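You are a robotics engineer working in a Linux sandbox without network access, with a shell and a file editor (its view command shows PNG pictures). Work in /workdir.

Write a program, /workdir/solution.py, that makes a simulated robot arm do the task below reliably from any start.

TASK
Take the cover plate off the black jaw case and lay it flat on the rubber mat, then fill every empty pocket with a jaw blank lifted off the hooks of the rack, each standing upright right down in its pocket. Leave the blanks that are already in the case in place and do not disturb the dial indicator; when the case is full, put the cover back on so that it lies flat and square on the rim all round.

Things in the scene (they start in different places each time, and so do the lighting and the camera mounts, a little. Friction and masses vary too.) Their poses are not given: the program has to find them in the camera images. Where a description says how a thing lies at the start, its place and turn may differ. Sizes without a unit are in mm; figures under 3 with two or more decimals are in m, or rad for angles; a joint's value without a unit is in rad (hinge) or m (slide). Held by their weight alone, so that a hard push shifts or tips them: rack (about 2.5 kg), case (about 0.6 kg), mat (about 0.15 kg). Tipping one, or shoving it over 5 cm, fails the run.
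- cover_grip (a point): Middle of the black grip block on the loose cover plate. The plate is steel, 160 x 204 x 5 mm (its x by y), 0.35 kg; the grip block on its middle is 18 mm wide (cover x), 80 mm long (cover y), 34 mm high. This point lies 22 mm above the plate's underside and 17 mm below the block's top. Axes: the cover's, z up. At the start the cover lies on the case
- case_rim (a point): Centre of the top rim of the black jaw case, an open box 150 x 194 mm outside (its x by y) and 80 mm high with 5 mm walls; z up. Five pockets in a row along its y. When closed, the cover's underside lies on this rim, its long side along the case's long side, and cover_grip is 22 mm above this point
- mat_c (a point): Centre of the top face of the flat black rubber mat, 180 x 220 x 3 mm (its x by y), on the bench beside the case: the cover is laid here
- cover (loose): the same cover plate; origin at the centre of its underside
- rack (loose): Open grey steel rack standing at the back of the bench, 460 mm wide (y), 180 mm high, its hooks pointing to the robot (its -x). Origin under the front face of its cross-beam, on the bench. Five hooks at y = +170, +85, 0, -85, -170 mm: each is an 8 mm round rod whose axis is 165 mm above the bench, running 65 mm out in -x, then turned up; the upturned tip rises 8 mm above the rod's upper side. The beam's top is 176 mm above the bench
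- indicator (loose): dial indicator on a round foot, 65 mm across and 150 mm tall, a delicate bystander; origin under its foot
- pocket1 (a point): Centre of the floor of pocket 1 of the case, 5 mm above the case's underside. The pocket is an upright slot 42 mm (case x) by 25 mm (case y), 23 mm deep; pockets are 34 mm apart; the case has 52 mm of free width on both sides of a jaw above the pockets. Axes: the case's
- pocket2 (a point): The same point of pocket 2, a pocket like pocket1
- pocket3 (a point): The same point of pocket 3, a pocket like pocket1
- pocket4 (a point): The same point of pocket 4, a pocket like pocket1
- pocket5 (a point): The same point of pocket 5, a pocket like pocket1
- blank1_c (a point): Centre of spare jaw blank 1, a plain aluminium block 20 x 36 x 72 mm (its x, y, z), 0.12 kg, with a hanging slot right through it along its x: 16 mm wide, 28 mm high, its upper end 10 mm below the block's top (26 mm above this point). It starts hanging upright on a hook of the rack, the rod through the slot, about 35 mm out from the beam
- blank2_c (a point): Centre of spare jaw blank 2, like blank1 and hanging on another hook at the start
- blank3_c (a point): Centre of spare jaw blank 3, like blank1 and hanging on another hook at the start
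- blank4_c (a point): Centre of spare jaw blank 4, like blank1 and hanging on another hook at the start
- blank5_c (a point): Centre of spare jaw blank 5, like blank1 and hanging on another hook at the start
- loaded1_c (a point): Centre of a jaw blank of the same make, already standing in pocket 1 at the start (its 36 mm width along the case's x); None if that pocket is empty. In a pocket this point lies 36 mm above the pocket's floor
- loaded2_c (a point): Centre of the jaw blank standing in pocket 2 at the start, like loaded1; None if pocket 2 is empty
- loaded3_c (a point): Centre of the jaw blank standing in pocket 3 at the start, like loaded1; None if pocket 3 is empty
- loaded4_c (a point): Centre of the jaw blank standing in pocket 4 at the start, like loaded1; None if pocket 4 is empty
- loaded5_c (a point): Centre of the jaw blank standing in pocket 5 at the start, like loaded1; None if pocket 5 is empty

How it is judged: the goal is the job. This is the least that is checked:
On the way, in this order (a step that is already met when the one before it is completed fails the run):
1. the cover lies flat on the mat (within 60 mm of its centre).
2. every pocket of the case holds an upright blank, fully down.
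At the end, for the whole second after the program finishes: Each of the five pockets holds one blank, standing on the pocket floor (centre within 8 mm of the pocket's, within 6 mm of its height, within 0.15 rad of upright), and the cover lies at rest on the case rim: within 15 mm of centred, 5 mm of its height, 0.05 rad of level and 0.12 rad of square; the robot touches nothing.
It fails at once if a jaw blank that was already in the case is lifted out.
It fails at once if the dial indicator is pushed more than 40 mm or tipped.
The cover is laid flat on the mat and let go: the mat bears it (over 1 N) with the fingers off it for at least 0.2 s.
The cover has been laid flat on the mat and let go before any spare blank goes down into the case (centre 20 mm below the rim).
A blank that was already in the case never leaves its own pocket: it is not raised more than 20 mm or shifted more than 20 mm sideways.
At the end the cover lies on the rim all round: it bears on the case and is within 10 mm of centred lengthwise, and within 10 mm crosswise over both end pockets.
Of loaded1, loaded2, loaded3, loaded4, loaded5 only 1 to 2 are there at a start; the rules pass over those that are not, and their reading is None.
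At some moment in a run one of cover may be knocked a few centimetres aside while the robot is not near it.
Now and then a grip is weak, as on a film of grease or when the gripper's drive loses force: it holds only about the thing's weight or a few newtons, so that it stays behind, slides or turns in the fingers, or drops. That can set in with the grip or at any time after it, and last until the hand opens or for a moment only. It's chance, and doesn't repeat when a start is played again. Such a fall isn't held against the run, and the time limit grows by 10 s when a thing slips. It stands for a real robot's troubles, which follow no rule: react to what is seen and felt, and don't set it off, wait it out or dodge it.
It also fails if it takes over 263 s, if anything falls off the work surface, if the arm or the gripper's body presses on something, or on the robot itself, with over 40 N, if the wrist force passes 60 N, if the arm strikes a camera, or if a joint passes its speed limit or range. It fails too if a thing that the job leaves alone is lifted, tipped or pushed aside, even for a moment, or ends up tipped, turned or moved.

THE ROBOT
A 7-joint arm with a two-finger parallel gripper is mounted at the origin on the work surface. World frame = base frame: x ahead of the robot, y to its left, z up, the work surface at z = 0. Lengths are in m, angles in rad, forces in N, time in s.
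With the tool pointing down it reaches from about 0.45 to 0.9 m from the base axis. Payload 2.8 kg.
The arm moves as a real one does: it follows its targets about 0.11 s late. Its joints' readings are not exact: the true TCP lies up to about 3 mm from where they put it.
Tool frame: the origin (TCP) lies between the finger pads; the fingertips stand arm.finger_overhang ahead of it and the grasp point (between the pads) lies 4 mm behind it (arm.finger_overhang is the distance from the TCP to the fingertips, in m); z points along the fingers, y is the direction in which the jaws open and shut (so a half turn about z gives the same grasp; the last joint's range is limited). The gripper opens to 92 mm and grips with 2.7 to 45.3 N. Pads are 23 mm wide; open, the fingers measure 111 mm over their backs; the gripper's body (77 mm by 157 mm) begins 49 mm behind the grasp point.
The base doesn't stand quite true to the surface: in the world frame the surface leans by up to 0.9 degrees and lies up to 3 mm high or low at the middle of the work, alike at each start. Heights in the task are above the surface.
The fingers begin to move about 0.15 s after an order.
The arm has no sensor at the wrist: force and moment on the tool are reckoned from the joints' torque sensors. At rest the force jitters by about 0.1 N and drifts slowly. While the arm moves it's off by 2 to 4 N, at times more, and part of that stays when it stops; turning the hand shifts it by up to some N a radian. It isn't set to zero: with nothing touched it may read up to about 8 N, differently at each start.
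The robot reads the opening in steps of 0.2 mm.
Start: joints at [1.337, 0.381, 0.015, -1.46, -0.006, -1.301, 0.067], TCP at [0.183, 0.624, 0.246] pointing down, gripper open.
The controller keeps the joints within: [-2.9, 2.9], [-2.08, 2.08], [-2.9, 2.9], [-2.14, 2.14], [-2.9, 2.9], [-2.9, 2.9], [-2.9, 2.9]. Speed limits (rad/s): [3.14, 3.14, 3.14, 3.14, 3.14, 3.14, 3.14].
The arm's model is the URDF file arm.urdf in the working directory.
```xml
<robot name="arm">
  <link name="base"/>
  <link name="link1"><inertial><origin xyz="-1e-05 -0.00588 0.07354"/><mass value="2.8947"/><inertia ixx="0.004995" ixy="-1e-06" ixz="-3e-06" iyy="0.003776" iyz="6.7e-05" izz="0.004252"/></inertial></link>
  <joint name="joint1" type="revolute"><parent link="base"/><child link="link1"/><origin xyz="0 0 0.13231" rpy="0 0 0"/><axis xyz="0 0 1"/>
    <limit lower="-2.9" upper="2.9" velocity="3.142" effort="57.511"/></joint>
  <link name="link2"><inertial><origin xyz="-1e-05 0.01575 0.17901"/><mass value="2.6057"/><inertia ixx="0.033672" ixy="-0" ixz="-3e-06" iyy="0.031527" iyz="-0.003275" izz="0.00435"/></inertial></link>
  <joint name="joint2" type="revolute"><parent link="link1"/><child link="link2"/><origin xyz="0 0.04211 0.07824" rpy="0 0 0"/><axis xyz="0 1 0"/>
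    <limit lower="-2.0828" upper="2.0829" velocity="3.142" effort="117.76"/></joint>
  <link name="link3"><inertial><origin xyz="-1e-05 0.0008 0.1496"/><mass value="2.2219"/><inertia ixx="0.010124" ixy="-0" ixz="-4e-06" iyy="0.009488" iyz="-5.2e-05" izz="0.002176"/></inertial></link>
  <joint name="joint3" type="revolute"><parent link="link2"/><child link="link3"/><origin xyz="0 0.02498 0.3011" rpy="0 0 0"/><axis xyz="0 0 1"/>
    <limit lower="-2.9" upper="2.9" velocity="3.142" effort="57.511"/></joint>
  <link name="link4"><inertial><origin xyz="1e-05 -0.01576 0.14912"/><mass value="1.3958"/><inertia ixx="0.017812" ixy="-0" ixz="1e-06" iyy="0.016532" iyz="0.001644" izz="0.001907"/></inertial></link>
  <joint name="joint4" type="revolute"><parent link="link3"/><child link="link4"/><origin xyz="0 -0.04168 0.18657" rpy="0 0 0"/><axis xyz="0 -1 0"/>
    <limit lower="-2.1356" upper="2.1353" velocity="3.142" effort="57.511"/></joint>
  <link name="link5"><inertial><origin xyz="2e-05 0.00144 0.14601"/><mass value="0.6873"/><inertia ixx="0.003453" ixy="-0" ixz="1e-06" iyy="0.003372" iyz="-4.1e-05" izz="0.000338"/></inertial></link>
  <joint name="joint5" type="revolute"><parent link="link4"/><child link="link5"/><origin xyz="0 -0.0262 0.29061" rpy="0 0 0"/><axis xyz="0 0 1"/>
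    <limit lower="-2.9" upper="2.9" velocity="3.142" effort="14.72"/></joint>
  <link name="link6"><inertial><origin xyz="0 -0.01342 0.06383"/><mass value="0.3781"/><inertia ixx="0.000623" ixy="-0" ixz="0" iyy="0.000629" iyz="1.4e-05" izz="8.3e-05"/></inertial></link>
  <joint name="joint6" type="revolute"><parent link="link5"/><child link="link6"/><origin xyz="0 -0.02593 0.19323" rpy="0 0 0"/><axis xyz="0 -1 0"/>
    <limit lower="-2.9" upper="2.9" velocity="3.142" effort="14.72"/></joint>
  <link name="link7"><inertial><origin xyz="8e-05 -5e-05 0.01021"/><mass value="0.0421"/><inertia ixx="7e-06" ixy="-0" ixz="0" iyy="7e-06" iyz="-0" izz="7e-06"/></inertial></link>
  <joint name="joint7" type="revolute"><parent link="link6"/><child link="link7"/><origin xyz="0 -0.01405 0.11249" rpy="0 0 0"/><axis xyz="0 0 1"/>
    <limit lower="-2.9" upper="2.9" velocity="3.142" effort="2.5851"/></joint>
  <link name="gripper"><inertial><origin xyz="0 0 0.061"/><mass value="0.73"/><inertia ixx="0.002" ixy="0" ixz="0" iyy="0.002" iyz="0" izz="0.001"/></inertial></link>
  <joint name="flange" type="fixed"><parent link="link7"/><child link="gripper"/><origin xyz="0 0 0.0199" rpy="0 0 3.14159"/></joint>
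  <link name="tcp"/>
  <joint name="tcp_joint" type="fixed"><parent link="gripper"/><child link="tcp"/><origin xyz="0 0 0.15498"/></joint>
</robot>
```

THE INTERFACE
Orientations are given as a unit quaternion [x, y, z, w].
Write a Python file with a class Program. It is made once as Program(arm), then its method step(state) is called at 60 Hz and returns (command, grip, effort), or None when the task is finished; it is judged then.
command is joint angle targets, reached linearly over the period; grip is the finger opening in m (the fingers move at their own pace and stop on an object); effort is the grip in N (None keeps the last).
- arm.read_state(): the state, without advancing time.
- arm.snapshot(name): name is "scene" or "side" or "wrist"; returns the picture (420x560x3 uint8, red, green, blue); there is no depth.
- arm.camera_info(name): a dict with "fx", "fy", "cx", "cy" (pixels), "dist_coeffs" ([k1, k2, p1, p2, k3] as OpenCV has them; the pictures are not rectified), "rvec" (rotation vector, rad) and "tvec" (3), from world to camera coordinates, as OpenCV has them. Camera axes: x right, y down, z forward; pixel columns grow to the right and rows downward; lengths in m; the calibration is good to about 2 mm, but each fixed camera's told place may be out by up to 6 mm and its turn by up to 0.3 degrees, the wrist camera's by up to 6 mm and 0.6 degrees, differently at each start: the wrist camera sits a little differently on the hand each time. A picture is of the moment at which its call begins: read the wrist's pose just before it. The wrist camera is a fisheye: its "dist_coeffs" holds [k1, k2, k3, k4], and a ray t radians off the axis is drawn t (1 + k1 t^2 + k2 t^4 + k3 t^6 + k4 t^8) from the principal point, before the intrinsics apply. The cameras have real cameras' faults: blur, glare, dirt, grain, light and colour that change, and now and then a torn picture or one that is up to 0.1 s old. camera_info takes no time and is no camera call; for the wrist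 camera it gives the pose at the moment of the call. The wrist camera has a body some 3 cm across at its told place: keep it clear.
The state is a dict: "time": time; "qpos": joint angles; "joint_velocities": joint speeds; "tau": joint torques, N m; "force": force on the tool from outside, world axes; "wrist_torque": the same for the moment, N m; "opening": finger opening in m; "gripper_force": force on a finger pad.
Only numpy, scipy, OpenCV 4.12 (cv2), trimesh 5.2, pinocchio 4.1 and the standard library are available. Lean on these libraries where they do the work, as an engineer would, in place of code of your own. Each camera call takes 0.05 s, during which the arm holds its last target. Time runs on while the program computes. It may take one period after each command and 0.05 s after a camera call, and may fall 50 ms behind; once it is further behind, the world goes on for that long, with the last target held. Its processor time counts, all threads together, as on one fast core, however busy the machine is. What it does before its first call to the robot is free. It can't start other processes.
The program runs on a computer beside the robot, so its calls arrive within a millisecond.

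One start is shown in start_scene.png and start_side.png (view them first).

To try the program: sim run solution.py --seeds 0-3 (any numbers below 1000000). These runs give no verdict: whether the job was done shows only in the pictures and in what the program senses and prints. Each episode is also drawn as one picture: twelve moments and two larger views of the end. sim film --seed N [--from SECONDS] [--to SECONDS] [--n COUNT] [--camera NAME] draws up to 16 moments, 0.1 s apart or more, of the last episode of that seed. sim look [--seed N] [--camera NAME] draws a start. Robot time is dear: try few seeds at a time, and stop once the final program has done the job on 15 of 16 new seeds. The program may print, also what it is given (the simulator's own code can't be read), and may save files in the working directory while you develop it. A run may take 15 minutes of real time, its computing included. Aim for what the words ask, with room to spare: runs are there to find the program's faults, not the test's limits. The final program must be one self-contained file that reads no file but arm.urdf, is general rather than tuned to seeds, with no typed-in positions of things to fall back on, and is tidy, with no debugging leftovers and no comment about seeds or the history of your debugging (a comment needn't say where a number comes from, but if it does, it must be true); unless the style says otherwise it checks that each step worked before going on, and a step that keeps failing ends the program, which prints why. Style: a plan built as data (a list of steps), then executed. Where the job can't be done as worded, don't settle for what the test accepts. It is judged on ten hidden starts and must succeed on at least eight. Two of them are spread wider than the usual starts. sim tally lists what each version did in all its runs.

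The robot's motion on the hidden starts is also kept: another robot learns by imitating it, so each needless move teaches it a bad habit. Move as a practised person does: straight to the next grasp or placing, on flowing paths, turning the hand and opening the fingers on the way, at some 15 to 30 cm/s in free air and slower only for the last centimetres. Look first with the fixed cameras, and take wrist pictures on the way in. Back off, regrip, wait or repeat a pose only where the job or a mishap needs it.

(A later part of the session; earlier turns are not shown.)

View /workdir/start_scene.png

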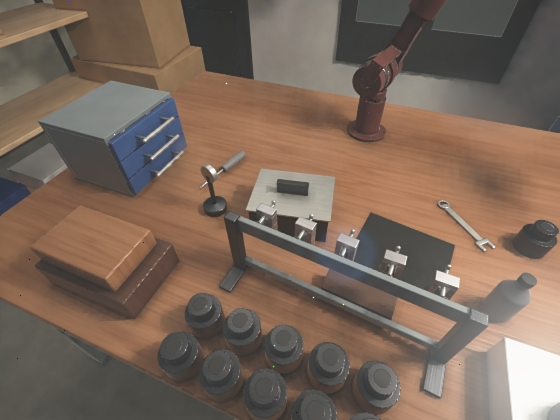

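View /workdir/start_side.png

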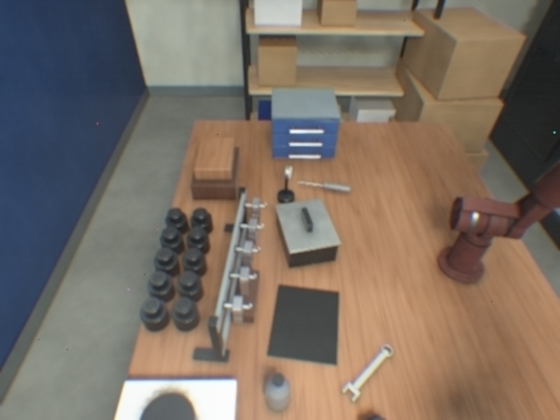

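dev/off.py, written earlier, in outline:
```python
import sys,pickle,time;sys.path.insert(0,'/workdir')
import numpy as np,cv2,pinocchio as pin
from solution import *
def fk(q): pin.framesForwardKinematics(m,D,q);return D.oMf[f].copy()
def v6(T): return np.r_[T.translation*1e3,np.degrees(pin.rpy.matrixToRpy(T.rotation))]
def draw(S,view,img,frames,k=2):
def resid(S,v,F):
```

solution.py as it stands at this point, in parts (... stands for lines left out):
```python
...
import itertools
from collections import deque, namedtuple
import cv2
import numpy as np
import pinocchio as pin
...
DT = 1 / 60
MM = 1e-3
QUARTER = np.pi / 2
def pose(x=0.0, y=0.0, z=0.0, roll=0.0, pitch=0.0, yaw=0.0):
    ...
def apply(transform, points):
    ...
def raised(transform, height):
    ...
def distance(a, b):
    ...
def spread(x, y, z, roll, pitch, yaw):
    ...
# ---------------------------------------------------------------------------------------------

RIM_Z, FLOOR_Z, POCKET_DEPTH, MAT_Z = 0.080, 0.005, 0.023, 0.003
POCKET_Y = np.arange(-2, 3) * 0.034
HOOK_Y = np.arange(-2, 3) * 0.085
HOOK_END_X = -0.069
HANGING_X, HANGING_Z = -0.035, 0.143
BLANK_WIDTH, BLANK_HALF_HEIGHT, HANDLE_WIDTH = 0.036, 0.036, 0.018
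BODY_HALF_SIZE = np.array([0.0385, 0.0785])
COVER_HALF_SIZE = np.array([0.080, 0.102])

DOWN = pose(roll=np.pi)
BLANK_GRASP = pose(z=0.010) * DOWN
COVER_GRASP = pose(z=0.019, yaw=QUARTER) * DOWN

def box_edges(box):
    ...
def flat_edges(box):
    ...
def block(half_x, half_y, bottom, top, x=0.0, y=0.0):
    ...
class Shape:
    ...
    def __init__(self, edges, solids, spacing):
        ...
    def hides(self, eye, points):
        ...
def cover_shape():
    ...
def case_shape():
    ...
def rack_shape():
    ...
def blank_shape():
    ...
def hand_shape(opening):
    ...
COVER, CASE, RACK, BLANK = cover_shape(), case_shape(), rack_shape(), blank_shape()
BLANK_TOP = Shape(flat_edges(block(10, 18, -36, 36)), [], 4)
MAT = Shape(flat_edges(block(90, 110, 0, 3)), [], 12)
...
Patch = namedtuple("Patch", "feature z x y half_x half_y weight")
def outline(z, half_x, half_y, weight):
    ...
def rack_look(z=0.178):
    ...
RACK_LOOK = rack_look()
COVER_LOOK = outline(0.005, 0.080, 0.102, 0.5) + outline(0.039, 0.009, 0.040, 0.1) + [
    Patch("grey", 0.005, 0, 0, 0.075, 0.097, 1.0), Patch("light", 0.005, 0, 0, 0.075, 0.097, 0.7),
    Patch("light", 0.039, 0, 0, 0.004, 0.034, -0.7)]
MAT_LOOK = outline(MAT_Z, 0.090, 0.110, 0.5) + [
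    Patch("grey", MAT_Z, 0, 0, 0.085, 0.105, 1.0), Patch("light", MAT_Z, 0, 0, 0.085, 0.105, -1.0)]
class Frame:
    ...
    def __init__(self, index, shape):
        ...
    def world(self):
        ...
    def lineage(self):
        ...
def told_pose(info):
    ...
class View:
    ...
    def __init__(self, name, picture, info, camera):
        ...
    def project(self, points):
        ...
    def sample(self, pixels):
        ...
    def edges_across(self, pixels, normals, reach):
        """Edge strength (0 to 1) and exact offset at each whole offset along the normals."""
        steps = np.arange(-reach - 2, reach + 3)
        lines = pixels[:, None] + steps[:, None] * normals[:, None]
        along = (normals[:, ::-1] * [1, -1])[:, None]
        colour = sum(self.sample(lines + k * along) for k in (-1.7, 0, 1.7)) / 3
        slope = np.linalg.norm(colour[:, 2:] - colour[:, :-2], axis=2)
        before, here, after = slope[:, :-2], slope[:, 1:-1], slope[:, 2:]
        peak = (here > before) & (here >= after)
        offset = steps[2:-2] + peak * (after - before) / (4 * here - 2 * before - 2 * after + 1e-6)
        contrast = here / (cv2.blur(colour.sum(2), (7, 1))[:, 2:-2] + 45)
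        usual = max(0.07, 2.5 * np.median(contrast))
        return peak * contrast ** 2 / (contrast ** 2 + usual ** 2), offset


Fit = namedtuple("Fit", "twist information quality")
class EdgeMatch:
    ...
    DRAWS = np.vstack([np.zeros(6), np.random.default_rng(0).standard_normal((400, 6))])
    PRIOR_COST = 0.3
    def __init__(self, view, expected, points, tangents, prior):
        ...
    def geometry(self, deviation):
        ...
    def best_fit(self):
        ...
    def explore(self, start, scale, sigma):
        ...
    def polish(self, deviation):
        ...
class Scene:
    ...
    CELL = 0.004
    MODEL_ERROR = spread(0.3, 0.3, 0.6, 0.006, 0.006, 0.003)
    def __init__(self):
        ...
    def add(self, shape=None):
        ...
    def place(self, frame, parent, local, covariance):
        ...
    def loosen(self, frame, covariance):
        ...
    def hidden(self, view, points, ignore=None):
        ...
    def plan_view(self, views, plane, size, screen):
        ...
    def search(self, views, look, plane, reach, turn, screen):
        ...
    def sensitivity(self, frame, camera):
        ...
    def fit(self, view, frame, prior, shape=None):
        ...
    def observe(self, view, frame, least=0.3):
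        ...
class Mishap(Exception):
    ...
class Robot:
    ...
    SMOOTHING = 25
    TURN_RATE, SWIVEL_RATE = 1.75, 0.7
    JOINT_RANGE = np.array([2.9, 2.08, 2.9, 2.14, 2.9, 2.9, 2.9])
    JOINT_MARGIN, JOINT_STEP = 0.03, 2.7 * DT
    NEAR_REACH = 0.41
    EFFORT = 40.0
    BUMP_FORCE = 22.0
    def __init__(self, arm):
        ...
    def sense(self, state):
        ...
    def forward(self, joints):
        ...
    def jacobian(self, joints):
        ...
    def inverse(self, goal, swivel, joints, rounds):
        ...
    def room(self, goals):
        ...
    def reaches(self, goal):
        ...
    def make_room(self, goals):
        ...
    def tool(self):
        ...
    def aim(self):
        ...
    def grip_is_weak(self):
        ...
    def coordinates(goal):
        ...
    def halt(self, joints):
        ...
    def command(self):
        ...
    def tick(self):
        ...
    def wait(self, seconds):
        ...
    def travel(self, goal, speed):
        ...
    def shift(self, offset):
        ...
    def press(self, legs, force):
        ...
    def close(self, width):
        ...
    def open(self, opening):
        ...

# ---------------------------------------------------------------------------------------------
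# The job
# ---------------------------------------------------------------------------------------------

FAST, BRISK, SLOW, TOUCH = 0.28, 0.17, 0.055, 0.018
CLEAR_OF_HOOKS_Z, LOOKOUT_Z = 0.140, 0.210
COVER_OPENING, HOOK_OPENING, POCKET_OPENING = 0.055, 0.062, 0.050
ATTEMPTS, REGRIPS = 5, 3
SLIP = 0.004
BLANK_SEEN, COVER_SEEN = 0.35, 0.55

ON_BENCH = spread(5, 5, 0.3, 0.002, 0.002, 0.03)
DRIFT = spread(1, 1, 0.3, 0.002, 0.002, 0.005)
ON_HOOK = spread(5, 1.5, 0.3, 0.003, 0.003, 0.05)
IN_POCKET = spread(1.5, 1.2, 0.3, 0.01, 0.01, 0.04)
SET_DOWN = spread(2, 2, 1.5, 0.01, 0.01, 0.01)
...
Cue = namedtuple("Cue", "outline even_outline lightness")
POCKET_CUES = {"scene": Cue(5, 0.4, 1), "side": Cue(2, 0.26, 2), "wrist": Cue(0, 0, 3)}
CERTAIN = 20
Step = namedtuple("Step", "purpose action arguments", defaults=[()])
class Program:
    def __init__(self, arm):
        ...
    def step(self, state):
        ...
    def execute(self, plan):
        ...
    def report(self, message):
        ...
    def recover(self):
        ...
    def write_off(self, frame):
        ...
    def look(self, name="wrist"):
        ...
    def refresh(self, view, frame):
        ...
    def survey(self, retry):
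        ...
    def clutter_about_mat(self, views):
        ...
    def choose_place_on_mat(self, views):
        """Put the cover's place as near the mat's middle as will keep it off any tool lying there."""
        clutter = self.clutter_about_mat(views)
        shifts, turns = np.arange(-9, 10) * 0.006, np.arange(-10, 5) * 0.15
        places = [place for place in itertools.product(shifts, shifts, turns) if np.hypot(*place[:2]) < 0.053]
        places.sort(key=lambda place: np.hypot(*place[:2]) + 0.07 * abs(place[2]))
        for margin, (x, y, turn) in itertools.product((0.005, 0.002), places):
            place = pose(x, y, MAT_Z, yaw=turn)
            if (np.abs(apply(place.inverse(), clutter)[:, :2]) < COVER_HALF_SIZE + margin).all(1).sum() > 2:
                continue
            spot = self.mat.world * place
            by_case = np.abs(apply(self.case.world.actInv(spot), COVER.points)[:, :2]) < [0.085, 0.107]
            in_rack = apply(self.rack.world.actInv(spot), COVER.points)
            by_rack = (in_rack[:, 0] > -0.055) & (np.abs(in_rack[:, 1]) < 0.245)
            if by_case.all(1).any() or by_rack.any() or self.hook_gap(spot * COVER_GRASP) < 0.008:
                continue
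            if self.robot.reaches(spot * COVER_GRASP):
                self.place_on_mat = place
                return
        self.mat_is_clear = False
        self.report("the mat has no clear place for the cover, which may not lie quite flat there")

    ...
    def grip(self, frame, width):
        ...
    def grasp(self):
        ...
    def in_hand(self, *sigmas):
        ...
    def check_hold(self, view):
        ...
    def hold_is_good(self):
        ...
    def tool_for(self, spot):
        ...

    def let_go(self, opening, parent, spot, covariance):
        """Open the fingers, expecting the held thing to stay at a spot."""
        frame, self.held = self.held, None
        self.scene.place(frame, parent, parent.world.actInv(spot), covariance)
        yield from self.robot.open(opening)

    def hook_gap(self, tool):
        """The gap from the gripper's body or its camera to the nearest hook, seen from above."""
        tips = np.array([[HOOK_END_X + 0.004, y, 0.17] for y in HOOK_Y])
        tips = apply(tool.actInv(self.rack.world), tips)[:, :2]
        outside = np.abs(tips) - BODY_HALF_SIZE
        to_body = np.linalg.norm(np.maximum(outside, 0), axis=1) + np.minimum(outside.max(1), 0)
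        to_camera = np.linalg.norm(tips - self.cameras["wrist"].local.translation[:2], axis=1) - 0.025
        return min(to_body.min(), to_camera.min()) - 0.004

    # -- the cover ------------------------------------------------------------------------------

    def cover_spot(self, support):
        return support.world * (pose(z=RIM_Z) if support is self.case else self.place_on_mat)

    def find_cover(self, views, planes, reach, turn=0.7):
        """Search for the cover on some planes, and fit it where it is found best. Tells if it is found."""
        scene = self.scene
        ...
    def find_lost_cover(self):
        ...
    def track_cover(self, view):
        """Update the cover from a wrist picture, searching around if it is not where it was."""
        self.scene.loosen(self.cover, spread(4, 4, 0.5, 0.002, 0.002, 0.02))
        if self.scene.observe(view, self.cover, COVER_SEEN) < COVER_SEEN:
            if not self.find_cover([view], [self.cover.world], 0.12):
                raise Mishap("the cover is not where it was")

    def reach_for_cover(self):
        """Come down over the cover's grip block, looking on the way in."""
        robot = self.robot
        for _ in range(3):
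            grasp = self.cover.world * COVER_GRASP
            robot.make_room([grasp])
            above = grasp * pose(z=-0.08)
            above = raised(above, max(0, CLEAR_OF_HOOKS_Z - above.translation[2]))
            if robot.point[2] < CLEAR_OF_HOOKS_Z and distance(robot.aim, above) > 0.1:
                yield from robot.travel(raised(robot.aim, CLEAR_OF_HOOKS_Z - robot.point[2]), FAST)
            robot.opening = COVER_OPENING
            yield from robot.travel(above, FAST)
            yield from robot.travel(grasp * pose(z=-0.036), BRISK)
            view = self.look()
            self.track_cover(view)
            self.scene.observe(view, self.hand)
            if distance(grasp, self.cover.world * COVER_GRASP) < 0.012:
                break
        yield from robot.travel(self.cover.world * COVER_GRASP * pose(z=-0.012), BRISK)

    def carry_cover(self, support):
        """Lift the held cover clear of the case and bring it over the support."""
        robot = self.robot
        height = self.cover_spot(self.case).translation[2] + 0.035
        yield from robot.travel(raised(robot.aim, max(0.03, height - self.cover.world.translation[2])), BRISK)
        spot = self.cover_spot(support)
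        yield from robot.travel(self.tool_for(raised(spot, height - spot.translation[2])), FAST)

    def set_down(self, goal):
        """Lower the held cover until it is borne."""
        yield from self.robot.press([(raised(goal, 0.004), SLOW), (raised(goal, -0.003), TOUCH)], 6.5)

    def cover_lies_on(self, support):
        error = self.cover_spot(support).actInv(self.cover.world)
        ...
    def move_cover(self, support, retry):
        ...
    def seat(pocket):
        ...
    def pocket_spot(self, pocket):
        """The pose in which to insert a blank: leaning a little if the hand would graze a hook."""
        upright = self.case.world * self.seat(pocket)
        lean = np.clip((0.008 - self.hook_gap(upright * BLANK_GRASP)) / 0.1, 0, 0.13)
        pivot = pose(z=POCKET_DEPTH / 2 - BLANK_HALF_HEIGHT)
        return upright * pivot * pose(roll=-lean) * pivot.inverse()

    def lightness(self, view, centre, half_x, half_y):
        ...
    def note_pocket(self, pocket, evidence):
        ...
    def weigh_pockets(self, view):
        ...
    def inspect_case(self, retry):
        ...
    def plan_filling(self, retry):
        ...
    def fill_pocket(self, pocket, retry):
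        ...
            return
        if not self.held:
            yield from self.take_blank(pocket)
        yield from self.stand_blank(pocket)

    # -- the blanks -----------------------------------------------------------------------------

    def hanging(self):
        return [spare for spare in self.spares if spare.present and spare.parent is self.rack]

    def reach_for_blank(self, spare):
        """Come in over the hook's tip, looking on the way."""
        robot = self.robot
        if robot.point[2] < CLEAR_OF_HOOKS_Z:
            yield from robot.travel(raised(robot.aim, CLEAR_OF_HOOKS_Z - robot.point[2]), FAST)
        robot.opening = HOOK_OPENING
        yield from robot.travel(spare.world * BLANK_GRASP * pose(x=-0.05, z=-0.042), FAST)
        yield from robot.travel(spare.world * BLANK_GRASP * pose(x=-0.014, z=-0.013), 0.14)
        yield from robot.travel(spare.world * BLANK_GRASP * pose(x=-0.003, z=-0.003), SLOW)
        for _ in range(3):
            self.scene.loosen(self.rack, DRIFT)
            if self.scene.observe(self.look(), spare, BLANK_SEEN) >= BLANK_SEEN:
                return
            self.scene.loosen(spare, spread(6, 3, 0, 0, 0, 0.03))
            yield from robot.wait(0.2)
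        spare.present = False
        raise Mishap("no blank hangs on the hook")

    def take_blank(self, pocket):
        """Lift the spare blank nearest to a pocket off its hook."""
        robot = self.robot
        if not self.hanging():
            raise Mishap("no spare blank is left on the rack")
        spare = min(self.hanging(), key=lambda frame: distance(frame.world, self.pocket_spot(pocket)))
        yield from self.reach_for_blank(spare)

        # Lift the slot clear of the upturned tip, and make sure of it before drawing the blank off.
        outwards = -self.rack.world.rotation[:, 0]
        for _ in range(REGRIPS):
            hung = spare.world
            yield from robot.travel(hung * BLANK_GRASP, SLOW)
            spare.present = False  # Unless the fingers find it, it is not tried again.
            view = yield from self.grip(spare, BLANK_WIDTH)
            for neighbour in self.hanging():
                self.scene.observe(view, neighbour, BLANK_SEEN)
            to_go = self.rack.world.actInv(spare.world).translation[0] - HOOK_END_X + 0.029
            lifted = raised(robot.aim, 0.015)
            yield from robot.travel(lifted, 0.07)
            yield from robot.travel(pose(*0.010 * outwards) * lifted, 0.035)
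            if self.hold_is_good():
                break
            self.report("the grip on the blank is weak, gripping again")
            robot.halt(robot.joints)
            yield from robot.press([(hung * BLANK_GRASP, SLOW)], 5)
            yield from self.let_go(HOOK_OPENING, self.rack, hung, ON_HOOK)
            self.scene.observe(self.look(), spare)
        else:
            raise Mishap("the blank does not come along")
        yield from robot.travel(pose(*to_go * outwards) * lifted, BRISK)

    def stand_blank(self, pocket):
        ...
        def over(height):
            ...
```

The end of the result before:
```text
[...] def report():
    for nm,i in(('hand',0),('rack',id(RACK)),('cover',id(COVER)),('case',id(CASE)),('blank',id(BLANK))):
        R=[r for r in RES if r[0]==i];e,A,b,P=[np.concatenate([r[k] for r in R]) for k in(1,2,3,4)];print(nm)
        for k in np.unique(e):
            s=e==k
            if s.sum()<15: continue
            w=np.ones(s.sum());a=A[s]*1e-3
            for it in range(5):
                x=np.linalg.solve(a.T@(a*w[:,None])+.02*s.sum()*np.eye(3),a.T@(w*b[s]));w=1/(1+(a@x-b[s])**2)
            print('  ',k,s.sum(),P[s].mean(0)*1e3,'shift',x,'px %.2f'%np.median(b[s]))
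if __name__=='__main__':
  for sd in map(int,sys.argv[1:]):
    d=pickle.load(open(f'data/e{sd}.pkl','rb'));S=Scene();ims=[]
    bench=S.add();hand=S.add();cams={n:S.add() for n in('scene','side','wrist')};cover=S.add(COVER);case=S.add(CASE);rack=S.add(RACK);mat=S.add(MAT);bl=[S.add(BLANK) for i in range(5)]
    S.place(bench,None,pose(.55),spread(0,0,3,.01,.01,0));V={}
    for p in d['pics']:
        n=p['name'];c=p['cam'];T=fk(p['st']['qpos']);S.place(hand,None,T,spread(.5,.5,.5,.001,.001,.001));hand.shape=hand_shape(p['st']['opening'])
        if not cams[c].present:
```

```bash
cd /workdir && cat dev/clut.py; python3 - <<'E'
import sys;sys.path.insert(0,'dev')
from off import *
d=pickle.load(open('data/r18.pkl','rb'))
F=d['fits'][-1]
for n,par,L,pr in F['snap']:
    if n in('wrist','rack','case','mat','cover'): print(n,par,v6(pin.SE3(L)))
np.set_printoptions(precision=2)
for l in d['log'][::120]: print(round(l['st']['time'],1),l['q'],v6(pin.SE3(l['T'])*DOWN))
E
```

```text
import sys;sys.path.insert(0,'dev')
from off import *
class A:
    def __init__(s,d,k):s.d=d;s.k=k
    def read_state(s):return s.d['state']
    def camera_info(s,n):return s.d['info'][n]
    def snapshot(s,n):return s.d['img'][n][s.k if n!='wrist' else 0]
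for sd in range(24):
    o=[]
    for k in range(3):
        P=Program(A(pickle.load(open(f'data/s{sd}.pkl','rb')),k));t=time.process_time();list(P.survey(False));o.append((v6(P.place_on_mat)[[0,1,5]].round().tolist(),P.mat_is_clear))
    print(sd,o,'swivel %.2f'%P.robot.swivel,'%.2f'%(time.process_time()-t),[round(P.hook_gap(P.case.world*P.seat(k)*BLANK_GRASP)*1e3) for k in range(5)])

    if sd in(0,5,6):
        V=[P.look('scene'),P.look('side')];C=P.clutter_about_mat(V);row=[]
        for v in V:
            im=cv2.resize(v.image.astype(np.uint8),None,fx=3,fy=3)
            for pts,col in((apply(P.mat.world,C),(255,0,0)),(apply(P.cover_spot(P.mat),COVER.points),(0,255,0))):
                px=v.project(apply(v.camera.world.inverse(),pts))[0]*3+1
                for q in px: cv2.circle(im,tuple(q.astype(int)),1,col,-1)
            row.append(cv2.getRectSubPix(im,(450,450),tuple(px.mean(0))))
        IM=globals().get('IM',[])+[np.vstack(row)]
cv2.imwrite('pics/z1.png',np.hstack(IM)[...,::-1])
wrist hand [  72.9    1.2 -133.4  -15.5   -0.1   90. ]
cover bench [ -7.1 -87.    2.1  -0.    0.6   7.1]
case bench [-58.7 201.5   0.6   0.    0.1   1.7]
rack bench [131.   63.   -0.1  -0.2  -0.3  -8.6]
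mat bench [-73.  -94.    0.    0.    0.    5.4]
0.0 [ 1.34  0.38  0.02 -1.46 -0.01 -1.3   0.07] [182.44 623.99 246.34   0.05   0.01  73.65]
2.3 [ 0.5   0.2   0.02 -1.84  0.   -1.09 -1.08] [462.75 251.55 186.96  -0.35  -0.33  91.06]
4.5 [ 0.1   0.15  0.02 -2.    0.02 -0.98 -1.54] [484.91  54.48 139.19  -0.3   -1.09  94.03]
6.7 [-0.12  0.28  0.02 -2.06  0.02 -0.8  -1.78] [474.97 -83.23  31.06   0.21  -1.38  95.5 ]
8.7 [ 0.28  0.47  0.02 -1.52 -0.   -1.14  0.44] [648.8  157.32 162.1    0.63  -0.3   -8.15]
10.8 [ 0.33  0.25  0.02 -1.81 -0.   -1.08 -0.58] [544.06 151.39 168.16   0.11  -0.39  41.98]
12.9 [ 0.33  0.32  0.02 -2.01 -0.01 -0.81 -1.25] [492.63 133.2   54.92  -0.37  -0.01  91.94]
14.9 [ 0.15  0.41  0.02 -1.59 -0.   -1.13  0.27] [625.81  67.09 176.92   0.43  -0.48  -5.59]
17.1 [ 0.15  0.44  0.02 -1.57 -0.   -1.12  0.26] [648.57  66.91 156.44   0.44  -0.56  -5.49]
19.2 [ 0.25  0.28  0.02 -1.77 -0.01 -1.11 -0.17] [564.05  93.27 170.39   0.19   0.33  12.91]
21.3 [ 0.38  0.33  0.02 -1.99 -0.   -0.81 -1.19] [492.   164.63  55.12  -0.51  -0.52  91.33]
23.3 [ 0.41  0.48  0.02 -1.45 -0.   -1.2   0.63] [625.87 242.09 193.72   0.71  -0.47  -9.53]
25.5 [ 0.43  0.41  0.02 -1.58 -0.   -1.14  0.48] [610.76 244.35 172.42   0.51  -0.55  -8.87]
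27.5 [ 0.45  0.34  0.02 -1.95 -0.   -0.84 -1.14] [491.11 199.7   67.48  -0.28  -0.24  92.06]
29.7 [ 0.04  0.24  0.02 -1.89  0.02 -1.01 -1.61] [520.37  26.67 140.11  -0.02  -1.06  94.59]
32.0 [-0.12  0.22  0.02 -1.76  0.02 -1.16 -1.79] [544.43 -88.58 209.77  -0.46  -1.38  96.37]
34.5 [-0.11  0.22  0.02 -1.76  0.   -1.16 -1.78] [544.36 -89.02 209.79   0.15  -0.26  97.1 ]
36.9 [-0.11  0.22  0.02 -1.77  0.   -1.16 -1.79] [544.17 -89.29 209.76   0.07  -0.26  97.18]
39.2 [-0.11  0.22  0.02 -1.76  0.   -1.16 -1.79] [544.71 -89.48 209.66   0.12  -0.25  97.48]
```

```bash
cd /workdir && cat > dev/geo.py <<'E'
import sys;sys.path.insert(0,'dev')
from off import *
class A:
    def __init__(s,d,k):s.d=d;s.k=k
    def read_state(s):return s.d['state']
    def camera_info(s,n):return s.d['info'][n]
    def snapshot(s,n):return s.d['img'][n][s.k if n!='wrist' else 0]
def prog(sd):
    P=Program(A(pickle.load(open(f'data/s{sd}.pkl','rb')),0));list(P.survey(False));return P
if __name__=='__main__':
  for sd in range(24):
    P=prog(sd);o=[]
    for S in (P.case,P.mat):
        sp=P.cover_spot(S);r=P.rack.world.actInv(sp)
        o.append((v6(r)[[0,1,5]].round().tolist(),'gap',round(P.hook_gap(sp*COVER_GRASP)*1e3),'corner',round(apply(r,COVER.points)[:,0].max()*1e3)))
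    print(sd,v6(P.rack.world)[[0,1,5]],*o)
E
python3 dev/geo.py
```

```text
0 [652.3  35.4  -8.2] ([-168.0, -1.0, 7.0], 'gap', 19, 'corner', -76) ([-141.0, -250.0, -1.0], 'gap', 39, 'corner', -60)
1 [690.8  27.7   2.5] ([-195.0, -204.0, -6.0], 'gap', 45, 'corner', -106) ([-193.0, 94.0, -2.0], 'gap', 45, 'corner', -110)
2 [671.8   8.4   3. ] ([-219.0, 63.0, -14.0], 'gap', 65, 'corner', -118) ([-233.0, -213.0, -10.0], 'gap', 82, 'corner', -137)
3 [653.4  87.5  -4.5] ([-198.0, -218.0, -4.0], 'gap', 50, 'corner', -111) ([-241.0, 72.0, 5.0], 'gap', 94, 'corner', -153)
4 [612.4 -19.5  14.1] ([-122.0, 297.0, -8.0], 'gap', 75, 'corner', -29) ([-186.0, 30.0, -4.0], 'gap', 40, 'corner', -100)
5 [670.6  80.8  -5.1] ([-199.0, -75.0, 5.0], 'gap', 50, 'corner', -111) ([-133.0, -323.0, 49.0], 'gap', 79, 'corner', -6)
6 [664.   75.8 -11.9] ([-169.0, -24.0, 6.0], 'gap', 23, 'corner', -79) ([-135.0, -310.0, 3.0], 'gap', 72, 'corner', -50)
7 [621.1 -31.4  -8. ] ([-185.0, -135.0, 3.0], 'gap', 36, 'corner', -100) ([-238.0, 125.0, 10.0], 'gap', 87, 'corner', -142)
8 [637.2 -35.3  -3.7] ([-213.0, 163.0, 10.0], 'gap', 65, 'corner', -118) ([-188.0, -114.0, 3.0], 'gap', 41, 'corner', -103)
9 [687.6  -8.4   4.1] ([-186.0, 203.0, 5.0], 'gap', 36, 'corner', -98) ([-230.0, -98.0, -14.0], 'gap', 76, 'corner', -129)
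10 [688.  -13.2  -4.8] ([-248.0, -207.0, 11.0], 'gap', 104, 'corner', -150) ([-269.0, 49.0, 1.0], 'gap', 121, 'corner', -187)
11 [657.2 -26.   -1.3] ([-223.0, 212.0, -6.0], 'gap', 79, 'corner', -133) ([-223.0, -86.0, -9.0], 'gap', 74, 'corner', -130)
12 [683.   48.5  -1.5] ([-220.0, -222.0, 8.0], 'gap', 78, 'corner', -128) ([-211.0, 61.0, 1.0], 'gap', 64, 'corner', -129)
13 [658.3  70.5   4.4] ([-211.0, 108.0, 3.0], 'gap', 62, 'corner', -126) ([-236.0, -162.0, -11.0], 'gap', 87, 'corner', -139)
14 [673.9  71.4   1.9] ([-205.0, 76.0, -11.0], 'gap', 53, 'corner', -108) ([-206.0, -193.0, -6.0], 'gap', 56, 'corner', -117)
15 [677.   -2.3   0.5] ([-192.0, 140.0, 5.0], 'gap', 47, 'corner', -104) ([-196.0, -150.0, 10.0], 'gap', 43, 'corner', -100)
16 [635.2  14.1 -13.2] ([-165.0, -268.0, 18.0], 'gap', 49, 'corner', -59) ([-216.0, 27.0, 22.0], 'gap', 63, 'corner', -106)
17 [672.2  38.5   2.1] ([-205.0, 97.0, -11.0], 'gap', 57, 'corner', -107) ([-223.0, -187.0, -2.0], 'gap', 75, 'corner', -140)
18 [681.5  68.8  -8.7] ([-206.0, 113.0, 11.0], 'gap', 53, 'corner', -109) ([-177.0, -188.0, 14.0], 'gap', 31, 'corner', -76)
19 [607.8  91.   -6.5] ([-163.0, -9.0, 4.0], 'gap', 16, 'corner', -77) ([-147.0, -296.0, -5.0], 'gap', 61, 'corner', -60)
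20 [630.1 -22.5  -6.8] ([-173.0, -106.0, 9.0], 'gap', 27, 'corner', -79) ([-187.0, 179.0, 14.0], 'gap', 34, 'corner', -87)
21 [656.7  11.   -3.4] ([-206.0, 83.0, -6.0], 'gap', 57, 'corner', -115) ([-177.0, -214.0, 7.0], 'gap', 34, 'corner', -85)
22 [672.1  85.4  -7.5] ([-191.0, 53.0, 19.0], 'gap', 48, 'corner', -84) ([-168.0, -242.0, 9.0], 'gap', 34, 'corner', -73)
23 [674.   -7.2  -5.5] ([-219.0, 196.0, -2.0], 'gap', 73, 'corner', -135) ([-207.0, -88.0, 16.0], 'gap', 55, 'corner', -103)
```

```bash
cd /workdir && cp solution.py dev/sol_v4.py && python3 - <<'E'
s=open('solution.py').read()
def rep(a,b):
    global s
    assert s.count(a)==1,(s.count(a),a)
    s=s.replace(a,b)
rep("usual = max(0.07,","usual = max(0.04,")
rep("BLANK_WIDTH, BLANK_HALF_HEIGHT, HANDLE_WIDTH = 0.036, 0.036, 0.018\n",
    "BLANK_WIDTH, BLANK_HALF_HEIGHT = 0.036, 0.036\nHANDLE_WIDTH, HANDLE_TOP = 0.018, 0.039\n")
rep("COVER_OPENING, HOOK_OPENING, POCKET_OPENING = 0.055, 0.062, 0.050\n",
    "COVER_OPENING, HOOK_OPENING, POCKET_OPENING, WIDE_OPENING = 0.055, 0.062, 0.050, 0.092\nHOOK_CLEARANCE = 0.006\n")
rep('''            in_rack = apply(self.rack.world.actInv(spot), COVER.points)
            by_rack = (in_rack[:, 0] > -0.055) & (np.abs(in_rack[:, 1]) < 0.245)
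            if by_case.all(1).any() or by_rack.any() or self.hook_gap(spot * COVER_GRASP) < 0.008:
                continue
            if self.robot.reaches(spot * COVER_GRASP):
''','''            by_rack = self.depth_in_rack(spot) > 0 or self.hook_gap(spot * COVER_GRASP) < 2 * HOOK_CLEARANCE
            if not (by_case.all(1).any() or by_rack) and self.robot.reaches(spot * COVER_GRASP):
''')
a=s.index("    def hook_gap(self, tool):");b=s.index("    def cover_spot(self")
s=s[:a]+'''    # -- keeping clear of the rack --------------------------------------------------------------

    def hanging(self):
        return [spare for spare in self.spares if spare.present and spare.parent is self.rack]

    def drawn_out(self, transform, length):
        """A pose moved the way the hooks point."""
        return pose(*-length * self.rack.world.rotation[:, 0]) * transform

    def hook_gap(self, tool):
        """The gap, seen along the tool, from its body or camera to the hooks and what hangs on them."""
        radius = 0.004
        balls = [apply(self.rack.world, np.array([[HOOK_END_X + radius, y, 0.167] for y in HOOK_Y]))]
        corners = np.array([[-0.006, y, -0.032] for y in (-0.014, 0.014)])
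        balls += [apply(spare.world, corners) for spare in self.hanging()]
        balls = apply(tool.inverse(), np.vstack(balls))[:, :2]
        outside = np.abs(balls) - BODY_HALF_SIZE
        to_body = np.linalg.norm(np.maximum(outside, 0), axis=1) + np.minimum(outside.max(1), 0)
        to_camera = np.linalg.norm(balls - self.cameras["wrist"].local.translation[:2], axis=1) - 0.025
        return min(to_body.min(), to_camera.min()) - radius

    def depth_in_rack(self, spot):
        """How far the cover, at some pose, reaches into the space kept for the hanging blanks."""
        x, y, _ = apply(self.rack.world.actInv(spot), COVER.points).T
        return np.max(x[np.abs(y) < 0.245] - (HANGING_X - 0.022), initial=0)

    # -- the cover ------------------------------------------------------------------------------

'''+s[b:]
rep('''    def hanging(self):
        return [spare for spare in self.spares if spare.present and spare.parent is self.rack]

    def reach_for_blank''','''    def reach_for_blank''')
a=s.index("    def reach_for_cover(self):");b=s.index("    def set_down(self")
s=s[:a]+'''    def hooking(self, lean, play=0.005):
        """The pose of the wide-open hand, leaning back, with one finger just behind the grip block."""
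        finger = self.cover.world * pose(x=HANDLE_WIDTH / 2 + play, z=HANDLE_TOP, pitch=-lean)
        return finger * pose(x=-WIDE_OPENING / 2, z=0.075 * lean - 0.020, yaw=QUARTER) * DOWN

    def way_to_cover(self):
        """The tool pose and opening to go for: the grasp, unless the hooks leave no room for it."""
        ways = [(self.cover.world * COVER_GRASP, COVER_OPENING)]
        ways += [(self.hooking(lean), WIDE_OPENING) for lean in np.linspace(0, 0.25, 11)]
        for tool, opening in ways:
            if self.hook_gap(tool) > HOOK_CLEARANCE:
                return tool, opening
        raise Mishap("the cover lies too far under the rack")

    def reach_for_cover(self):
        """Come down over the cover's grip block, looking on the way in."""
        robot = self.robot
        goal, opening = self.way_to_cover()
        for _ in range(3):
            robot.make_room([goal])
            rise = max(0.08, CLEAR_OF_HOOKS_Z - goal.translation[2])
            above = goal * pose(z=rise / goal.rotation[2, 2])
            if robot.point[2] < CLEAR_OF_HOOKS_Z and distance(robot.aim, above) > 0.1:
                yield from robot.travel(raised(robot.aim, CLEAR_OF_HOOKS_Z - robot.point[2]), FAST)
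            yield from robot.travel(above, FAST, opening)
            yield from robot.travel(goal * pose(z=-0.036), BRISK)
            view = self.look()
            self.track_cover(view)
            self.scene.observe(view, self.hand)
            expected, (goal, opening) = goal, self.way_to_cover()
            if distance(goal, expected) < 0.012:
                break
        yield from robot.travel(goal * pose(z=-0.012), BRISK)
        if opening == WIDE_OPENING:
            yield from robot.travel(goal, SLOW)
            yield from self.slide_cover_out()

    def slide_cover_out(self):
        """Pull the hooked cover back until the hand has room to grip it."""
        robot = self.robot
        lay = self.cover.local
        while self.hook_gap(self.bench.world * lay * COVER_GRASP) < 2.5 * HOOK_CLEARANCE:
            lay = lay * pose(x=-0.002)
        self.scene.place(self.cover, self.bench, lay, SET_DOWN)
        yield from robot.travel(self.hooking(0, play=0), 1.5 * SLOW)
        yield from robot.wait(0.25)
        self.track_cover(self.look())
        goal, opening = self.way_to_cover()
        if opening == WIDE_OPENING:
            raise Mishap("the cover does not slide out from under the hooks")
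        yield from robot.travel(goal, 2 * SLOW)
        robot.opening = opening

    def carry_cover(self, support):
        """Lift the held cover clear of the case and bring it over the support, around the rack."""
        height = self.cover_spot(self.case).translation[2] + 0.035
        start, end = (raised(spot, max(0.03, height - spot.translation[2]))
                      for spot in (self.cover.world, self.cover_spot(support)))
        for share in np.linspace(0, 1, 7):
            via = pin.SE3.Interpolate(start, end, share)
            depth = self.depth_in_rack(via)
            if depth > 0 or share in (0, 1):
                yield from self.robot.travel(self.tool_for(self.drawn_out(via, depth)), FAST if share else BRISK)

'''+s[b:]
rep('''            yield from robot.travel(above, FAST, opening)
''','''            robot.opening = opening
            yield from robot.travel(above, FAST)
''')
rep('''        outwards = -self.rack.world.rotation[:, 0]
''','')
rep("pose(*0.010 * outwards) * lifted","self.drawn_out(lifted, 0.010)")
rep("pose(*to_go * outwards) * lifted","self.drawn_out(lifted, to_go)")
rep("lean = np.clip((0.008 - self.hook_gap(upright * BLANK_GRASP)) / 0.1, 0, 0.13)","lean = np.clip((HOOK_CLEARANCE + 0.002 - self.hook_gap(upright * BLANK_GRASP)) / 0.1, 0, 0.13)")
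open('solution.py','w').write(s)
E
cat dev/t6.py; python3 dev/t6.py 2>&1 | tail -40; python3 dev/clut.py
```

```text
import sys;sys.path.insert(0,'dev')
from view import *
import solution
src=open('solution.py').read()
import re,textwrap
cases=[]
for sd in (9,10,11,12,13,14,15,16,17,18,19,20,21,5):
    d=pickle.load(open(f'data/r{sd}.pkl','rb'))
    for i,p in enumerate(d['pics']):
        F=[F for F in d['fits'] if F['pic']==i]
        if p['name'] in('hold_is_good','stand_blank') and F and F[0]['name'].startswith('spare'): cases.append((sd,i,p['name'],rebuild(d,F[0]),F[0]['name']))
G=BLANK_GRASP.action;ih=lambda *s:G@spread(*s)@G.T
def test(tag,loose):
    out={}
    for dz in(0,.010):
        for sd,i,nm,(S,fr,v),n in cases:
            b=fr[n];L=b.local.copy();b.local=pose(z=-dz)*L
            a=S.fit(v,b,ih(.5,.3,.5,.004,.005,.004));m=S.fit(v,b,ih(*loose))
            after=b.local*pin.exp6(m.twist);sh=(after*BLANK_GRASP).translation-(b.local*BLANK_GRASP).translation;si=v.camera.local.translation
            out.setdefault((nm,dz),[]).append((a.quality,m.quality,np.linalg.norm(np.cross(sh,si))/np.linalg.norm(si[:2])*1e3,abs(m.twist[4]),sd,i));b.local=L
    print(tag,loose)
    for k,o in out.items():
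        o=np.array(o);fl=(o[:,1]>o[:,0]+.08)&(o[:,2]>4)
        print('  ',k,len(o),'firm q %.2f/%.2f'%(o[:,0].min(),o[:,0].mean()),'loose q %.2f/%.2f'%(o[:,1].min(),o[:,1].mean()),'flagged',fl.sum(),'slip>4',(o[:,2]>4).sum(),'pitch>.04',(o[:,3]>.04).sum(),o[fl if k[1]==0 else ~fl][:,4:].astype(int).tolist()[:6])
body=textwrap.dedent(src[src.index('    def edges_across'):src.index('Fit = namedtuple')])
for floor,k in((.07,2.5),(.04,2.5),(.025,2.5),(.025,1.8)):
    ns=dict(vars(solution));exec(body.replace('max(0.07, 2.5 *',f'max({floor}, {k} *'),ns);View.edges_across=ns['edges_across']
    test((floor,k),(2,.3,9,.004,.1,.004))
test((floor,k),(1,.3,9,.004,.03,.004))
(0.07, 2.5) (2, 0.3, 9, 0.004, 0.1, 0.004)
   ('hold_is_good', 0) 56 firm q 0.32/0.56 loose q 0.48/0.58 flagged 2 slip>4 3 pitch>.04 4 [[18, 17], [20, 22]]
   ('stand_blank', 0) 102 firm q 0.32/0.55 loose q 0.43/0.59 flagged 1 slip>4 2 pitch>.04 13 [[12, 19]]
   ('hold_is_good', 0.01) 56 firm q 0.26/0.33 loose q 0.48/0.58 flagged 55 slip>4 55 pitch>.04 8 [[13, 22]]
   ('stand_blank', 0.01) 102 firm q 0.24/0.34 loose q 0.40/0.57 flagged 101 slip>4 101 pitch>.04 24 [[21, 29]]
(0.04, 2.5) (2, 0.3, 9, 0.004, 0.1, 0.004)
   ('hold_is_good', 0) 56 firm q 0.32/0.56 loose q 0.48/0.58 flagged 2 slip>4 3 pitch>.04 4 [[18, 17], [20, 22]]
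   ('stand_blank', 0) 102 firm q 0.32/0.55 loose q 0.43/0.59 flagged 1 slip>4 2 pitch>.04 13 [[12, 19]]
   ('hold_is_good', 0.01) 56 firm q 0.26/0.33 loose q 0.48/0.58 flagged 55 slip>4 55 pitch>.04 8 [[13, 22]]
   ('stand_blank', 0.01) 102 firm q 0.24/0.34 loose q 0.40/0.57 flagged 101 slip>4 101 pitch>.04 24 [[21, 29]]
(0.025, 2.5) (2, 0.3, 9, 0.004, 0.1, 0.004)
   ('hold_is_good', 0) 56 firm q 0.32/0.56 loose q 0.48/0.58 flagged 2 slip>4 3 pitch>.04 4 [[18, 17], [20, 22]]
   ('stand_blank', 0) 102 firm q 0.32/0.55 loose q 0.43/0.59 flagged 1 slip>4 2 pitch>.04 13 [[12, 19]]
   ('hold_is_good', 0.01) 56 firm q 0.26/0.33 loose q 0.48/0.58 flagged 55 slip>4 55 pitch>.04 8 [[13, 22]]
   ('stand_blank', 0.01) 102 firm q 0.24/0.34 loose q 0.40/0.57 flagged 101 slip>4 101 pitch>.04 24 [[21, 29]]
(0.025, 1.8) (2, 0.3, 9, 0.004, 0.1, 0.004)
   ('hold_is_good', 0) 56 firm q 0.32/0.56 loose q 0.48/0.58 flagged 2 slip>4 3 pitch>.04 4 [[18, 17], [20, 22]]
   ('stand_blank', 0) 102 firm q 0.32/0.55 loose q 0.43/0.59 flagged 1 slip>4 2 pitch>.04 13 [[12, 19]]
   ('hold_is_good', 0.01) 56 firm q 0.26/0.33 loose q 0.48/0.58 flagged 55 slip>4 55 pitch>.04 8 [[13, 22]]
   ('stand_blank', 0.01) 102 firm q 0.24/0.34 loose q 0.40/0.57 flagged 101 slip>4 101 pitch>.04 24 [[21, 29]]
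(0.025, 1.8) (1, 0.3, 9, 0.004, 0.03, 0.004)
   ('hold_is_good', 0) 56 firm q 0.32/0.56 loose q 0.48/0.58 flagged 2 slip>4 3 pitch>.04 2 [[18, 17], [20, 22]]
   ('stand_blank', 0) 102 firm q 0.32/0.55 loose q 0.43/0.59 flagged 1 slip>4 1 pitch>.04 5 [[12, 19]]
   ('hold_is_good', 0.01) 56 firm q 0.26/0.33 loose q 0.38/0.57 flagged 55 slip>4 56 pitch>.04 2 [[20, 22]]
   ('stand_blank', 0.01) 102 firm q 0.24/0.34 loose q 0.39/0.56 flagged 99 slip>4 99 pitch>.04 6 [[12, 29], [18, 27], [21, 29]]
0 [([-18.0, 30.0, 0.0], True), ([-18.0, 30.0, 0.0], True), ([-18.0, 30.0, 0.0], True)] swivel 0.02 0.65 [8, 19, 19, 21, 30]
1 [([0.0, 0.0, 0.0], True), ([0.0, 0.0, 0.0], True), ([0.0, 0.0, 0.0], True)] swivel 0.02 0.62 [86, 60, 45, 44, 43]
2 [([0.0, 0.0, 0.0], True), ([0.0, 0.0, 0.0], True), ([0.0, 0.0, 0.0], True)] swivel -0.43 0.64 [83, 81, 65, 62, 53]
3 [([0.0, 0.0, 0.0], True), ([0.0, 0.0, 0.0], True), ([0.0, 0.0, 0.0], True)] swivel -0.28 0.67 [97, 69, 50, 47, 47]
4 [([0.0, 0.0, 0.0], True), ([0.0, 0.0, 0.0], True), ([0.0, 0.0, 0.0], True)] swivel -0.73 0.56 [7, 28, 60, 93, 127]
5 [([42.0, 30.0, 34.0], True), ([36.0, 36.0, 34.0], True), ([36.0, 36.0, 34.0], True)] swivel 0.02 0.78 [43, 50, 50, 53, 57]
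6 [([-12.0, 18.0, -17.0], True), ([-12.0, 18.0, -17.0], True), ([-12.0, 18.0, -17.0], True)] swivel 0.02 0.61 [14, 14, 23, 23, 28]
7 [([0.0, 0.0, 0.0], True), ([0.0, 0.0, 0.0], True), ([0.0, 0.0, 0.0], True)] swivel -0.73 0.72 [35, 35, 36, 40, 40]
8 [([0.0, 0.0, 0.0], True), ([0.0, 0.0, 0.0], True), ([0.0, 0.0, 0.0], True)] swivel -0.28 0.75 [50, 58, 65, 66, 80]
9 [([0.0, 0.0, 0.0], True), ([0.0, 0.0, 0.0], True), ([0.0, 0.0, 0.0], True)] swivel 0.02 0.65 [35, 35, 36, 51, 79]
10 [([0.0, 0.0, 0.0], True), ([0.0, 0.0, 0.0], True), ([0.0, 0.0, 0.0], True)] swivel -0.58 0.69 [108, 104, 104, 104, 107]
11 [([0.0, 0.0, 0.0], True), ([0.0, 0.0, 0.0], True), ([0.0, 0.0, 0.0], True)] swivel -0.43 0.72 [80, 80, 80, 82, 96]
12 [([0.0, 0.0, 0.0], True), ([0.0, 0.0, 0.0], True), ([0.0, 0.0, 0.0], True)] swivel -0.13 0.66 [98, 83, 79, 79, 79]
13 [([0.0, 0.0, 0.0], True), ([0.0, 0.0, 0.0], True), ([0.0, 0.0, 0.0], True)] swivel -0.43 0.69 [59, 62, 62, 66, 66]
14 [([0.0, 0.0, 0.0], True), ([0.0, 0.0, 0.0], True), ([0.0, 0.0, 0.0], True)] swivel -0.13 0.62 [69, 61, 53, 53, 39]
15 [([0.0, 0.0, 0.0], True), ([0.0, 0.0, 0.0], True), ([0.0, 0.0, 0.0], True)] swivel 0.02 0.56 [39, 39, 47, 47, 48]
16 [([0.0, 0.0, 0.0], True), ([0.0, 0.0, 0.0], True), ([0.0, 0.0, 0.0], True)] swivel -0.58 0.63 [95, 71, 49, 42, 42]
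17 [([0.0, 0.0, 0.0], True), ([0.0, 0.0, 0.0], True), ([0.0, 0.0, 0.0], True)] swivel -0.13 0.54 [72, 58, 57, 47, 40]
18 [([0.0, 0.0, 0.0], True), ([0.0, 0.0, 0.0], True), ([0.0, 0.0, 0.0], True)] swivel 0.02 0.57 [46, 51, 53, 67, 67]
19 [([-6.0, 0.0, 0.0], True), ([-6.0, 0.0, 0.0], True), ([-6.0, 0.0, 0.0], True)] swivel -0.28 0.63 [10, 13, 16, 16, 21]
20 [([0.0, 0.0, 0.0], True), ([0.0, 0.0, 0.0], True), ([0.0, 0.0, 0.0], True)] swivel -0.28 0.54 [15, 16, 27, 27, 36]
21 [([0.0, 0.0, 0.0], True), ([0.0, 0.0, 0.0], True), ([0.0, 0.0, 0.0], True)] swivel -0.28 0.55 [67, 59, 57, 56, 48]
22 [([0.0, 0.0, 0.0], True), ([0.0, 0.0, 0.0], True), ([0.0, 0.0, 0.0], True)] swivel 0.02 0.58 [20, 26, 47, 48, 61]
23 [([0.0, 0.0, 0.0], True), ([0.0, 0.0, 0.0], True), ([0.0, 0.0, 0.0], True)] swivel -0.13 0.57 [73, 73, 73, 74, 87]
```

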